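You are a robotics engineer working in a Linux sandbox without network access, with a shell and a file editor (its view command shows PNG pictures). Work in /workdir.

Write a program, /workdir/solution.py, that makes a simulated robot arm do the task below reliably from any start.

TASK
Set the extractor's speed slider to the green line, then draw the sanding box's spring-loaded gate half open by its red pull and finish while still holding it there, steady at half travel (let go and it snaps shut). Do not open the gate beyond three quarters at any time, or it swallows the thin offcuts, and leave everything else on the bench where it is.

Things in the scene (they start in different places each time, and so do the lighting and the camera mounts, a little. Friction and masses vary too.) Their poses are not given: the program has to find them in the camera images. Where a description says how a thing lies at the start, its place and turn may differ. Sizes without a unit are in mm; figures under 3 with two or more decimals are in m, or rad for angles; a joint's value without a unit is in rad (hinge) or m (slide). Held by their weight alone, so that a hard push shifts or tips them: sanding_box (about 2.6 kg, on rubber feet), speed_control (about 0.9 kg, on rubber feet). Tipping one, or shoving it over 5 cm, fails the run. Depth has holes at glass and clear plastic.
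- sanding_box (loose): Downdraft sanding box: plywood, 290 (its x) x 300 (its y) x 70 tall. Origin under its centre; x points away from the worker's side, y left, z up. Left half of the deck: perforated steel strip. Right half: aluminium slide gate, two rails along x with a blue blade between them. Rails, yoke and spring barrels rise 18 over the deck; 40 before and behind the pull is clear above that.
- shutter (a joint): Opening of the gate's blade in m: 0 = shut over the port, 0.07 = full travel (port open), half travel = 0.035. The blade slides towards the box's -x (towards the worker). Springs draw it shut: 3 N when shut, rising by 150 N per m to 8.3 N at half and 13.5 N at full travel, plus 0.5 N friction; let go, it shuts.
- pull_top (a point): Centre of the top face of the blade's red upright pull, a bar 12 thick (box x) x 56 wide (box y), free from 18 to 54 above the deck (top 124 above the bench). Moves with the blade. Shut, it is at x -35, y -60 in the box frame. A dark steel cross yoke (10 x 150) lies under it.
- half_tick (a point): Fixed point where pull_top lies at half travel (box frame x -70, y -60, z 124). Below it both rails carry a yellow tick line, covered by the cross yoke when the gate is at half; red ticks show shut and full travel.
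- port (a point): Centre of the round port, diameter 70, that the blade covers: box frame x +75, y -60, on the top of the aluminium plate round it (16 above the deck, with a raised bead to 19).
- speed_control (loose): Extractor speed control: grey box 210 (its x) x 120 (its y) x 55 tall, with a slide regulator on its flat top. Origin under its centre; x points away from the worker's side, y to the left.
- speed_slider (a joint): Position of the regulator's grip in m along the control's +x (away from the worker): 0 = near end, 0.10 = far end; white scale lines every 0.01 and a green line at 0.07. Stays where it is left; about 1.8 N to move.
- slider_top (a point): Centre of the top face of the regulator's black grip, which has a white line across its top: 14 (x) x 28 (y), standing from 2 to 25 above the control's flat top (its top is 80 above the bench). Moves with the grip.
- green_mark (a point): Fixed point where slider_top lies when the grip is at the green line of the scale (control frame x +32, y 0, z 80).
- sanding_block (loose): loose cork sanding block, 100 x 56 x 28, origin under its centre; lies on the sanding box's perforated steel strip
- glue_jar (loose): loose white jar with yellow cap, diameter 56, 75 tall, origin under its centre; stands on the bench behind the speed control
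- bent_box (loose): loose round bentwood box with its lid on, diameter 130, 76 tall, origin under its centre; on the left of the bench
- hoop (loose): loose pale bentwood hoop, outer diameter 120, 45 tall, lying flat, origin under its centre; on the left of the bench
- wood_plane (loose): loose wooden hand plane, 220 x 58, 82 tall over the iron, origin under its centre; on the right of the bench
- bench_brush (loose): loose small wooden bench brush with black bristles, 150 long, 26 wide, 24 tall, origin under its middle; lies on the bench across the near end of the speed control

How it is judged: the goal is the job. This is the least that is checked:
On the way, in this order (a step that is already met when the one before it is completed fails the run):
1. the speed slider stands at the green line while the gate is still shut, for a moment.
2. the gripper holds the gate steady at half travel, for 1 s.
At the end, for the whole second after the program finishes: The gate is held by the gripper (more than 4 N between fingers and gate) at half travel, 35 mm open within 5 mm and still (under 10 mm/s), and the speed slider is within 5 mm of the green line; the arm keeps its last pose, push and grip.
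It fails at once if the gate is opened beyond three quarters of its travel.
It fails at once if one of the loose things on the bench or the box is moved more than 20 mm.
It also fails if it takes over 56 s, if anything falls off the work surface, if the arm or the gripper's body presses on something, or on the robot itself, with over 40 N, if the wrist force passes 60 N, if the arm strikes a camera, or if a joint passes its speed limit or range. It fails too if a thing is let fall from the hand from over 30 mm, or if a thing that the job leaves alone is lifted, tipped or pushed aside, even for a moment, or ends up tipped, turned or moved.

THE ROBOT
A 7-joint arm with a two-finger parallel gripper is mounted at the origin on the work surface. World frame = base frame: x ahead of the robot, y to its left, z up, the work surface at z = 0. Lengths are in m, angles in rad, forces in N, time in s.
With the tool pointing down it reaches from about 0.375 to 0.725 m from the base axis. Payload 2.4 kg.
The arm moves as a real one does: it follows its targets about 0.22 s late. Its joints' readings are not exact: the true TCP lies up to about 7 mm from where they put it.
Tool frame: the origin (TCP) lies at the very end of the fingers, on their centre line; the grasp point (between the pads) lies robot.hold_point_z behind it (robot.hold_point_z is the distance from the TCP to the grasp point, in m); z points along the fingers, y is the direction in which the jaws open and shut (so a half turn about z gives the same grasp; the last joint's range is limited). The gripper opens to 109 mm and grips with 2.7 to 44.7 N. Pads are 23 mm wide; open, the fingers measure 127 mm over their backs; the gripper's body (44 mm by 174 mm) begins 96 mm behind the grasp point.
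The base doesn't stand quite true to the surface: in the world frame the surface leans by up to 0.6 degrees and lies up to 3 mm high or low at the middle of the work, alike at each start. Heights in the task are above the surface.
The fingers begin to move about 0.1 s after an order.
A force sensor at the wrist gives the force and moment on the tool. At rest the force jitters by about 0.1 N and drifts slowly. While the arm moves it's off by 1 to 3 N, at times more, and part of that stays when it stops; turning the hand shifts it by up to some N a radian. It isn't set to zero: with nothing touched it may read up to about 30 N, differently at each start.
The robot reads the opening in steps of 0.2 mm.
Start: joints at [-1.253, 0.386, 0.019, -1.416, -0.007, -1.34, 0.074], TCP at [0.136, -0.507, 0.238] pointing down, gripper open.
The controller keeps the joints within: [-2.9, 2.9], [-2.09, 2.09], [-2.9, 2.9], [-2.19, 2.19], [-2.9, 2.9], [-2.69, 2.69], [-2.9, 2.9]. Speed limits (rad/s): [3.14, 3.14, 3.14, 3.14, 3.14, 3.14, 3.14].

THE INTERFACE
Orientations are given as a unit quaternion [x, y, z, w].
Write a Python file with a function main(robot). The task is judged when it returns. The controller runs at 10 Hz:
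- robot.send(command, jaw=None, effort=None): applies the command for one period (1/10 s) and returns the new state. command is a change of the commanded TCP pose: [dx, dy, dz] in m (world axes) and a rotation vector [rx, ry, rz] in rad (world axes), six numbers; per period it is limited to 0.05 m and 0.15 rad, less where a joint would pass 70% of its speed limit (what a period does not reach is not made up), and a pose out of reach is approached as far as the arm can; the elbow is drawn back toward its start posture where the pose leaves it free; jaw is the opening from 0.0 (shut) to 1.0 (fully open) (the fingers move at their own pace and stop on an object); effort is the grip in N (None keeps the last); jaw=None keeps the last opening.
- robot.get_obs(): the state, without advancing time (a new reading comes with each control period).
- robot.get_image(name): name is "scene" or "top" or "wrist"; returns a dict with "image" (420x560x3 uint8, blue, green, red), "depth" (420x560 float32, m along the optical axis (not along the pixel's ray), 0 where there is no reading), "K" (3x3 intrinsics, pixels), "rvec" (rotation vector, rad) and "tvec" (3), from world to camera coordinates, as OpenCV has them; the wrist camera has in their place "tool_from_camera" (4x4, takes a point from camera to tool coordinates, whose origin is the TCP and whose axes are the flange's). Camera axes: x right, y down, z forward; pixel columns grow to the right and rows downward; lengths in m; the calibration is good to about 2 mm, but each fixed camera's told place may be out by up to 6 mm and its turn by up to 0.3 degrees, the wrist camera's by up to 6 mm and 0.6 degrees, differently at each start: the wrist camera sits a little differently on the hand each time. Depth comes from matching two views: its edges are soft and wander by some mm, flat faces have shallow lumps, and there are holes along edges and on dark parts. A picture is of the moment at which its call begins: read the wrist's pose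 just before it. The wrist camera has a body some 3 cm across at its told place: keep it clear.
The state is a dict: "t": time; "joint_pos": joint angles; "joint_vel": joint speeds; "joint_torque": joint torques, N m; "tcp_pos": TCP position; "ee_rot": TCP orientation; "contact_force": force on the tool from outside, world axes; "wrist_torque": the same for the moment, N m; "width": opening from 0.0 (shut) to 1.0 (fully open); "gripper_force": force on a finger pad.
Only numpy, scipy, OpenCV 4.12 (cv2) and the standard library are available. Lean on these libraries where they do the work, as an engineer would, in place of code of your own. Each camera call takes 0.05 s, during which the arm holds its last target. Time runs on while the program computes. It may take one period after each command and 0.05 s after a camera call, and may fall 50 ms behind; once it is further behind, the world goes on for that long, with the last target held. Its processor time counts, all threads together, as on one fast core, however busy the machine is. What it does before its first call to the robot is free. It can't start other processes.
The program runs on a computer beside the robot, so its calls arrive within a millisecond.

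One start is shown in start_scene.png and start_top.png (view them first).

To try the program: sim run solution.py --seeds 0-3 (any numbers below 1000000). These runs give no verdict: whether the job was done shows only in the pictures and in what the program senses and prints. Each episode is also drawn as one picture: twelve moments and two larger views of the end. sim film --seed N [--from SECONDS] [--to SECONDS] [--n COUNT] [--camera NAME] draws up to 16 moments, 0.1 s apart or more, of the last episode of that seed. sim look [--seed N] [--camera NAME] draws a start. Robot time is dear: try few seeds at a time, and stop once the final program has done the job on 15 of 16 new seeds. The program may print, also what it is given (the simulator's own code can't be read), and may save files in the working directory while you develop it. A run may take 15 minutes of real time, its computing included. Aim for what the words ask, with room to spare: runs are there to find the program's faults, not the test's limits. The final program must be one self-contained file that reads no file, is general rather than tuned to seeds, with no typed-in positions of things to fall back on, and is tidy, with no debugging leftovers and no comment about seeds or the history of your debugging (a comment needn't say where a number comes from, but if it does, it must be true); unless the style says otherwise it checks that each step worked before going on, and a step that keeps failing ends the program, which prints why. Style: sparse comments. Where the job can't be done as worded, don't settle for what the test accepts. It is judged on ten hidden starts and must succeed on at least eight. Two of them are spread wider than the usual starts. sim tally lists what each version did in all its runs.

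View /workdir/start_scene.png

View /workdir/start_top.png

```bash
cd /workdir; ls -la; sim --help; sim run --help; sim look --help; sim film --help; nproc; python3 -c "import cv2,scipy;print(cv2.__version__)"
```

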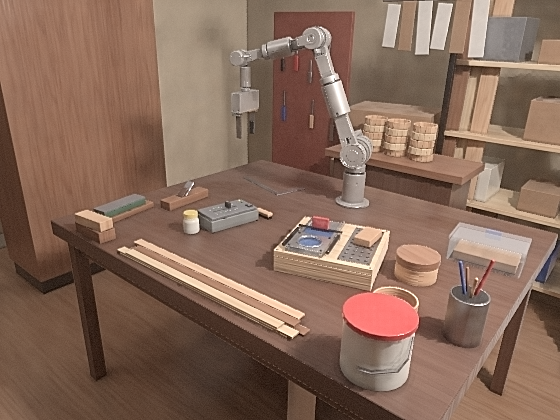

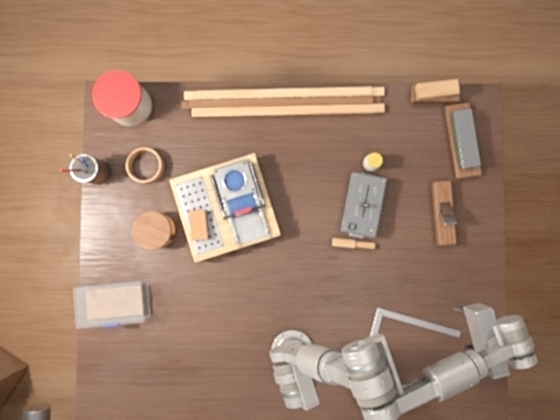

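```text
total 668
drwxr-xr-x  3 agent agent   4096 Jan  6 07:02 .
drwxr-xr-x 23 root  root    4096 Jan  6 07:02 ..
drwxr-xr-x  2 agent agent   4096 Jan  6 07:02 pics
-rw-r--r--  1 agent agent 370592 Jan  1  1970 start_scene.png
-rw-r--r--  1 agent agent 296841 Jan  1  1970 start_top.png
usage: sim [-h] {run,look,film,tally} ...

positional arguments:
  {run,look,film,tally}

options:
  -h, --help            show this help message and exit
usage: sim run [-h] [--seeds SEEDS] [--film] program

positional arguments:
  program

options:
  -h, --help     show this help message and exit
  --seeds SEEDS
  --film
usage: sim look [-h] [--seed SEED] [--camera CAMERA]

options:
  -h, --help       show this help message and exit
  --seed SEED
  --camera CAMERA
usage: sim film [-h] [--seed SEED] [--from START] [--to STOP] [--n N]
                [--camera CAMERA]

options:
  -h, --help       show this help message and exit
  --seed SEED
  --from START
  --to STOP
  --n N
  --camera CAMERA
4
4.12.0
```

```bash
cd /workdir; mkdir -p dev; cat > dev/cap.py <<'E'
import pickle, time, numpy as np
def main(robot):
    o=robot.get_obs(); print(o, robot.hold_point_z, [a for a in dir(robot) if not a.startswith('_')])
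    d={n:robot.get_image(n) for n in ("scene","top","wrist")}
    for n in d: print(n,{k:v for k,v in d[n].items() if k not in('image','depth')})
    d['obs']=o
    pickle.dump(d,open('/workdir/dev/start_%d.pkl'%(time.time()*1000),'wb'))
E
sim run dev/cap.py --seeds 0-5; ls dev pics
```

```text
seed 0: ran (1.45 s)
  peaks (forces smoothed over 0.04 s; joint_speed as a share of its limit): {'wrist_N': 0.01, 'joint_speed': 0.0}
  printed:
    {'t': 0.0, 'joint_pos': array([-1.25118591,  0.3857321 ,  0.02199563, -1.41927171, -0.0047468 ,
           -1.33779512,  0.07587622]), 'joint_vel': array([-7.49656444e-04, -5.59653375e-04, -7.01180411e-04,  1.75351657e-04,
            1.03985538e-03,  6.91522000e-04,  1.74535272e-05]), 'joint_torque': array([-1.30168965e-01, -2.41169423e+01, -1.04463464e+00,  8.45055226e+00,
           -3.62225859e-01, -1.02348796e-01,  1.37700570e-02]), 'tcp_pos': array([ 0.13931051, -0.50564423,  0.23724028]), 'ee_rot': array([ 7.94391099e-01, -6.07403594e-01,  5.30100401e-04, -1.83703980e-03]), 'contact_force': array([  6.18760566,  12.07528047, -20.23774885]), 'wrist_torque': array([ 0.40605587, -0.01939009,  0.10934197]), 'gripper_force': 0.0, 'width': 1.0003305785123966} 0.0115 ['IKError', 'get_image', 'get_obs', 'hold_point_z', 'send']
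    scene {'K': array([[451.23483247,   0.        , 281.38789117],
           [  0.        , 451.23483247, 212.342059  ],
           [  0.        ,   0.        ,   1.        ]]), 'rvec': array([ 0.97964644,  2.06400181, -1.35032392]), 'tvec': array([ 0.30233997, -0.07428975,  1.95675413])}
    top {'K': array([[459.21871368,   0.        , 286.50443454],
           [  0.        , 459.21871368, 205.22344996],
           [  0.        ,   0.        ,   1.        ]]), 'rvec': array([ 2.18014676, -2.19637413,  0.06788895]), 'tvec': array([0.00829244, 0.53033941, 1.5667176 ])}
    wrist {'K': array([[442.67297406,   0.        , 288.20844754],
           [  0.        , 442.67297406, 202.45094656],
           [  0.        ,   0.        ,   1.        ]]), 'tool_from_camera': array([[ 1.02909378e-04, -9.66247693e-01, -2.57614800e-01,
             7.47712504e-02],
           [ 9.99999889e-01,  2.17865924e-04, -4.17689821e-04,
             4.32959764e-03],
           [ 4.59717312e-04, -2.57614728e-01,  9.66247608e-01,
            -1.77829976e-01],
           [ 0.00000000e+00,  0.00000000e+00,  0.00000000e+00,
             1.00000000e+00]])}
seed 1: ran (1.45 s)
  peaks (forces smoothed over 0.04 s; joint_speed as a share of its limit): {'wrist_N': 0.01, 'joint_speed': 0.0}
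  printed:
    {'t': 0.0, 'joint_pos': array([-1.25118345,  0.38573435,  0.0219922 , -1.41927416, -0.0047461 ,
           -1.33778863,  0.07587137]), 'joint_vel': array([-0.0006373 , -0.0002743 ,  0.00076477,  0.00084007,  0.00113631,
            0.00010829,  0.00023759]), 'joint_torque': array([-1.29269641e-01, -2.41102505e+01, -1.04141764e+00,  8.45851812e+00,
           -3.56264870e-01, -9.97786683e-02,  1.36652811e-02]), 'tcp_pos': array([ 0.13931071, -0.50564518,  0.23723835]), 'ee_rot': array([ 7.94392307e-01, -6.07402016e-01,  5.30695239e-04, -1.83631911e-03]), 'contact_force': array([  1.84868531, -11.38145293,  -5.21506256]), 'wrist_torque': array([ 0.03218852, -0.02674395,  0.04214287]), 'gripper_force': 0.0, 'width': 1.0003305785123966} 0.0115 ['IKError', 'get_image', 'get_obs', 'hold_point_z', 'send']
    scene {'K': array([[451.23483247,   0.        , 281.38789117],
           [  0.        , 451.23483247, 212.342059  ],
           [  0.        ,   0.        ,   1.        ]]), 'rvec': array([ 0.98955299,  2.04009276, -1.35482707]), 'tvec': array([ 0.29205209, -0.08168147,  1.93710742])}
    top {'K': array([[459.21871368,   0.        , 286.50443454],
           [  0.        , 459.21871368, 205.22344996],
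           [  0.        ,   0.        ,   1.        ]]), 'rvec': array([ 2.1602094 , -2.2046887 ,  0.07142169]), 'tvec': array([0.0311719 , 0.52545761, 1.58494437])}
    wrist {'K': array([[442.67297406,   0.        , 288.20844754],
           [  0.        , 442.67297406, 202.45094656],
           [  0.        ,   0.        ,   1.        ]]), 'tool_from_camera': array([[ 1.02909378e-04, -9.66247693e-01, -2.57614800e-01,
             7.47709769e-02],
           [ 9.99999889e-01,  2.17865924e-04, -4.17689821e-04,
             4.33237032e-03],
           [ 4.59717312e-04, -2.57614728e-01,  9.66247608e-01,
            -1.77831403e-01],
           [ 0.00000000e+00,  0.00000000e+00,  0.00000000e+00,
             1.00000000e+00]])}
seed 2: ran (1.45 s)
  peaks (forces smoothed over 0.04 s; joint_speed as a share of its limit): {'wrist_N': 0.01, 'joint_speed': 0.0}
  printed:
    {'t': 0.0, 'joint_pos': array([-1.25118015,  0.38573443,  0.02199378, -1.41927194, -0.00474878,
           -1.33778666,  0.075873  ]), 'joint_vel': array([ 4.97690406e-04,  3.22697011e-05,  3.95637599e-04, -3.84812802e-04,
            1.04145318e-03, -2.83769651e-04,  7.20477400e-08]), 'joint_torque': array([-1.30289688e-01, -2.41163928e+01, -1.05141909e+00,  8.45047926e+00,
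           -3.60392563e-01, -1.01894632e-01,  6.53179474e-03]), 'tcp_pos': array([ 0.13931285, -0.50564643,  0.2372391 ]), 'ee_rot': array([ 7.94393443e-01, -6.07400535e-01,  5.31866974e-04, -1.83435795e-03]), 'contact_force': array([ -0.46099786,  -4.44414237, -17.33282224]), 'wrist_torque': array([ 0.07926859, -0.25823112,  0.06190131]), 'gripper_force': 0.0, 'width': 1.0003305785123966} 0.0115 ['IKError', 'get_image', 'get_obs', 'hold_point_z', 'send']
    scene {'K': array([[451.23483247,   0.        , 281.38789117],
           [  0.        , 451.23483247, 212.342059  ],
           [  0.        ,   0.        ,   1.        ]]), 'rvec': array([ 1.00775951,  2.05832697, -1.37897972]), 'tvec': array([ 0.32597691, -0.09168603,  1.96608324])}
    top {'K': array([[459.21871368,   0.        , 286.50443454],
           [  0.        , 459.21871368, 205.22344996],
           [  0.        ,   0.        ,   1.        ]]), 'rvec': array([ 2.21080575, -2.17750326,  0.09295071]), 'tvec': array([-0.00355723,  0.53404063,  1.5910963 ])}
    wrist {'K': array([[442.67297406,   0.        , 288.20844754],
           [  0.        , 442.67297406, 202.45094656],
           [  0.        ,   0.        ,   1.        ]]), 'tool_from_camera': array([[ 1.02909378e-04, -9.66247693e-01, -2.57614800e-01,
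             7.47697548e-02],
           [ 9.99999889e-01,  2.17865924e-04, -4.17689821e-04,
             4.34421769e-03],
           [ 4.59717312e-04, -2.57614728e-01,  9.66247608e-01,
            -1.77837141e-01],
           [ 0.00000000e+00,  0.00000000e+00,  0.00000000e+00,
             1.00000000e+00]])}
seed 3: ran (1.45 s)
  peaks (forces smoothed over 0.04 s; joint_speed as a share of its limit): {'wrist_N': 0.01, 'joint_speed': 0.0}
  printed:
    {'t': 0.0, 'joint_pos': array([-1.25118253,  0.38573399,  0.02199133, -1.41927222, -0.0047428 ,
           -1.33778992,  0.07587378]), 'joint_vel': array([ 9.66128838e-05,  1.83916280e-04, -2.16463866e-04, -2.05912529e-04,
            6.69194037e-04, -9.42464192e-04, -1.00129056e-04]), 'joint_torque': array([-1.23495745e-01, -2.41135352e+01, -1.04792537e+00,  8.44436794e+00,
           -3.60566538e-01, -9.80105312e-02,  1.50618927e-02]), 'tcp_pos': array([ 0.13931189, -0.50564508,  0.23723912]), 'ee_rot': array([ 7.94391373e-01, -6.07403234e-01,  5.31893093e-04, -1.83725504e-03]), 'contact_force': array([ 5.65999529, -0.09763841,  0.38231456]), 'wrist_torque': array([-0.00829598, -0.07844869,  0.03751718]), 'gripper_force': 0.0, 'width': 1.0003305785123966} 0.0115 ['IKError', 'get_image', 'get_obs', 'hold_point_z', 'send']
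    scene {'K': array([[451.23483247,   0.        , 281.38789117],
           [  0.        , 451.23483247, 212.342059  ],
           [  0.        ,   0.        ,   1.        ]]), 'rvec': array([ 0.99564622,  2.05765914, -1.36524599]), 'tvec': array([ 0.32486005, -0.08494106,  1.95925857])}
    top {'K': array([[459.21871368,   0.        , 286.50443454],
           [  0.        , 459.21871368, 205.22344996],
           [  0.        ,   0.        ,   1.        ]]), 'rvec': array([ 2.21941975, -2.16846661,  0.03876692]), 'tvec': array([0.01717566, 0.50931736, 1.60325042])}
    wrist {'K': array([[442.67297406,   0.        , 288.20844754],
           [  0.        , 442.67297406, 202.45094656],
           [  0.        ,   0.        ,   1.        ]]), 'tool_from_camera': array([[ 1.02909378e-04, -9.66247693e-01, -2.57614800e-01,
             7.47699439e-02],
           [ 9.99999889e-01,  2.17865924e-04, -4.17689821e-04,
             4.33434759e-03],
           [ 4.59717312e-04, -2.57614728e-01,  9.66247608e-01,
            -1.77830319e-01],
           [ 0.00000000e+00,  0.00000000e+00,  0.00000000e+00,
             1.00000000e+00]])}
seed 4: ran (1.45 s)
  peaks (forces smoothed over 0.04 s; joint_speed as a share of its limit): {'wrist_N': 0.01, 'joint_speed': 0.0}
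  printed:
    {'t': 0.0, 'joint_pos': array([-1.25118287,  0.38573445,  0.02199309, -1.41927025, -0.00474559,
           -1.33779009,  0.07586845]), 'joint_vel': array([-0.00020344, -0.00058264, -0.00041758,  0.00035657,  0.00096389,
           -0.00062886, -0.00010212]), 'joint_torque': array([-1.27888212e-01, -2.41218085e+01, -1.05037078e+00,  8.45170646e+00,
           -3.63610731e-01, -9.30849860e-02,  4.91070197e-03]), 'tcp_pos': array([ 0.13931196, -0.50564606,  0.2372396 ]), 'ee_rot': array([ 7.94393575e-01, -6.07400357e-01,  5.31906648e-04, -1.83602612e-03]), 'contact_force': array([-14.00153368,  -1.10294274,  -4.27440806]), 'wrist_torque': array([-0.0509549 ,  0.3754966 ,  0.13476406]), 'gripper_force': 0.0, 'width': 1.0003305785123966} 0.0115 ['IKError', 'get_image', 'get_obs', 'hold_point_z', 'send']
    scene {'K': array([[451.23483247,   0.        , 281.38789117],
           [  0.        , 451.23483247, 212.342059  ],
           [  0.        ,   0.        ,   1.        ]]), 'rvec': array([ 0.99952836,  2.03757613, -1.37189107]), 'tvec': array([ 0.28386759, -0.0648956 ,  1.97580462])}
    top {'K': array([[459.21871368,   0.        , 286.50443454],
           [  0.        , 459.21871368, 205.22344996],
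           [  0.        ,   0.        ,   1.        ]]), 'rvec': array([ 2.18907973, -2.16395126,  0.06436387]), 'tvec': array([0.01794258, 0.53200001, 1.58661295])}
    wrist {'K': array([[442.67297406,   0.        , 288.20844754],
           [  0.        , 442.67297406, 202.45094656],
           [  0.        ,   0.        ,   1.        ]]), 'tool_from_camera': array([[ 1.02909378e-04, -9.66247693e-01, -2.57614800e-01,
             7.47717321e-02],
           [ 9.99999889e-01,  2.17865924e-04, -4.17689821e-04,
             4.32939421e-03],
           [ 4.59717312e-04, -2.57614728e-01,  9.66247608e-01,
            -1.77831022e-01],
           [ 0.00000000e+00,  0.00000000e+00,  0.00000000e+00,
             1.00000000e+00]])}
seed 5: ran (1.45 s)
  peaks (forces smoothed over 0.04 s; joint_speed as a share of its limit): {'wrist_N': 0.01, 'joint_speed': 0.0}
  printed:
    {'t': 0.0, 'joint_pos': array([-1.25118234,  0.38573185,  0.02199245, -1.41927597, -0.00474513,
           -1.33779318,  0.07586771]), 'joint_vel': array([-0.00035816, -0.00092254,  0.00016882,  0.00016337,  0.00100788,
           -0.00144404, -0.00054761]), 'joint_torque': array([-1.25097070e-01, -2.41234338e+01, -1.04423762e+00,  8.44128773e+00,
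           -3.64818286e-01, -1.03556535e-01,  1.65008879e-02]), 'tcp_pos': array([ 0.13931092, -0.50564269,  0.23723899]), 'ee_rot': array([ 7.94393763e-01, -6.07400109e-01,  5.29353229e-04, -1.83778591e-03]), 'contact_force': array([  2.83922048, -14.23059743,  -2.75503659]), 'wrist_torque': array([-0.95778892, -0.09734958, -0.45905694]), 'gripper_force': 0.0, 'width': 1.0003305785123966} 0.0115 ['IKError', 'get_image', 'get_obs', 'hold_point_z', 'send']
    scene {'K': array([[451.23483247,   0.        , 281.38789117],
           [  0.        , 451.23483247, 212.342059  ],
           [  0.        ,   0.        ,   1.        ]]), 'rvec': array([ 0.9491687 ,  2.06057042, -1.36080057]), 'tvec': array([ 0.33233137, -0.05119831,  1.94724626])}
    top {'K': array([[459.21871368,   0.        , 286.50443454],
           [  0.        , 459.21871368, 205.22344996],
           [  0.        ,   0.        ,   1.        ]]), 'rvec': array([ 2.17847034, -2.21342909,  0.0773996 ]), 'tvec': array([0.01526737, 0.51748781, 1.58149879])}
    wrist {'K': array([[442.67297406,   0.        , 288.20844754],
           [  0.        , 442.67297406, 202.45094656],
           [  0.        ,   0.        ,   1.        ]]), 'tool_from_camera': array([[ 1.02909378e-04, -9.66247693e-01, -2.57614800e-01,
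             7.47696836e-02],
           [ 9.99999889e-01,  2.17865924e-04, -4.17689821e-04,
             4.34277572e-03],
           [ 4.59717312e-04, -2.57614728e-01,  9.66247608e-01,
            -1.77835919e-01],
           [ 0.00000000e+00,  0.00000000e+00,  0.00000000e+00,
             1.00000000e+00]])}
6 run
dev:
cap.py
start_1799218968880.pkl
start_1799218969079.pkl
start_1799218969232.pkl
start_1799218969352.pkl
start_1799218973807.pkl
start_1799218974449.pkl

pics:
```

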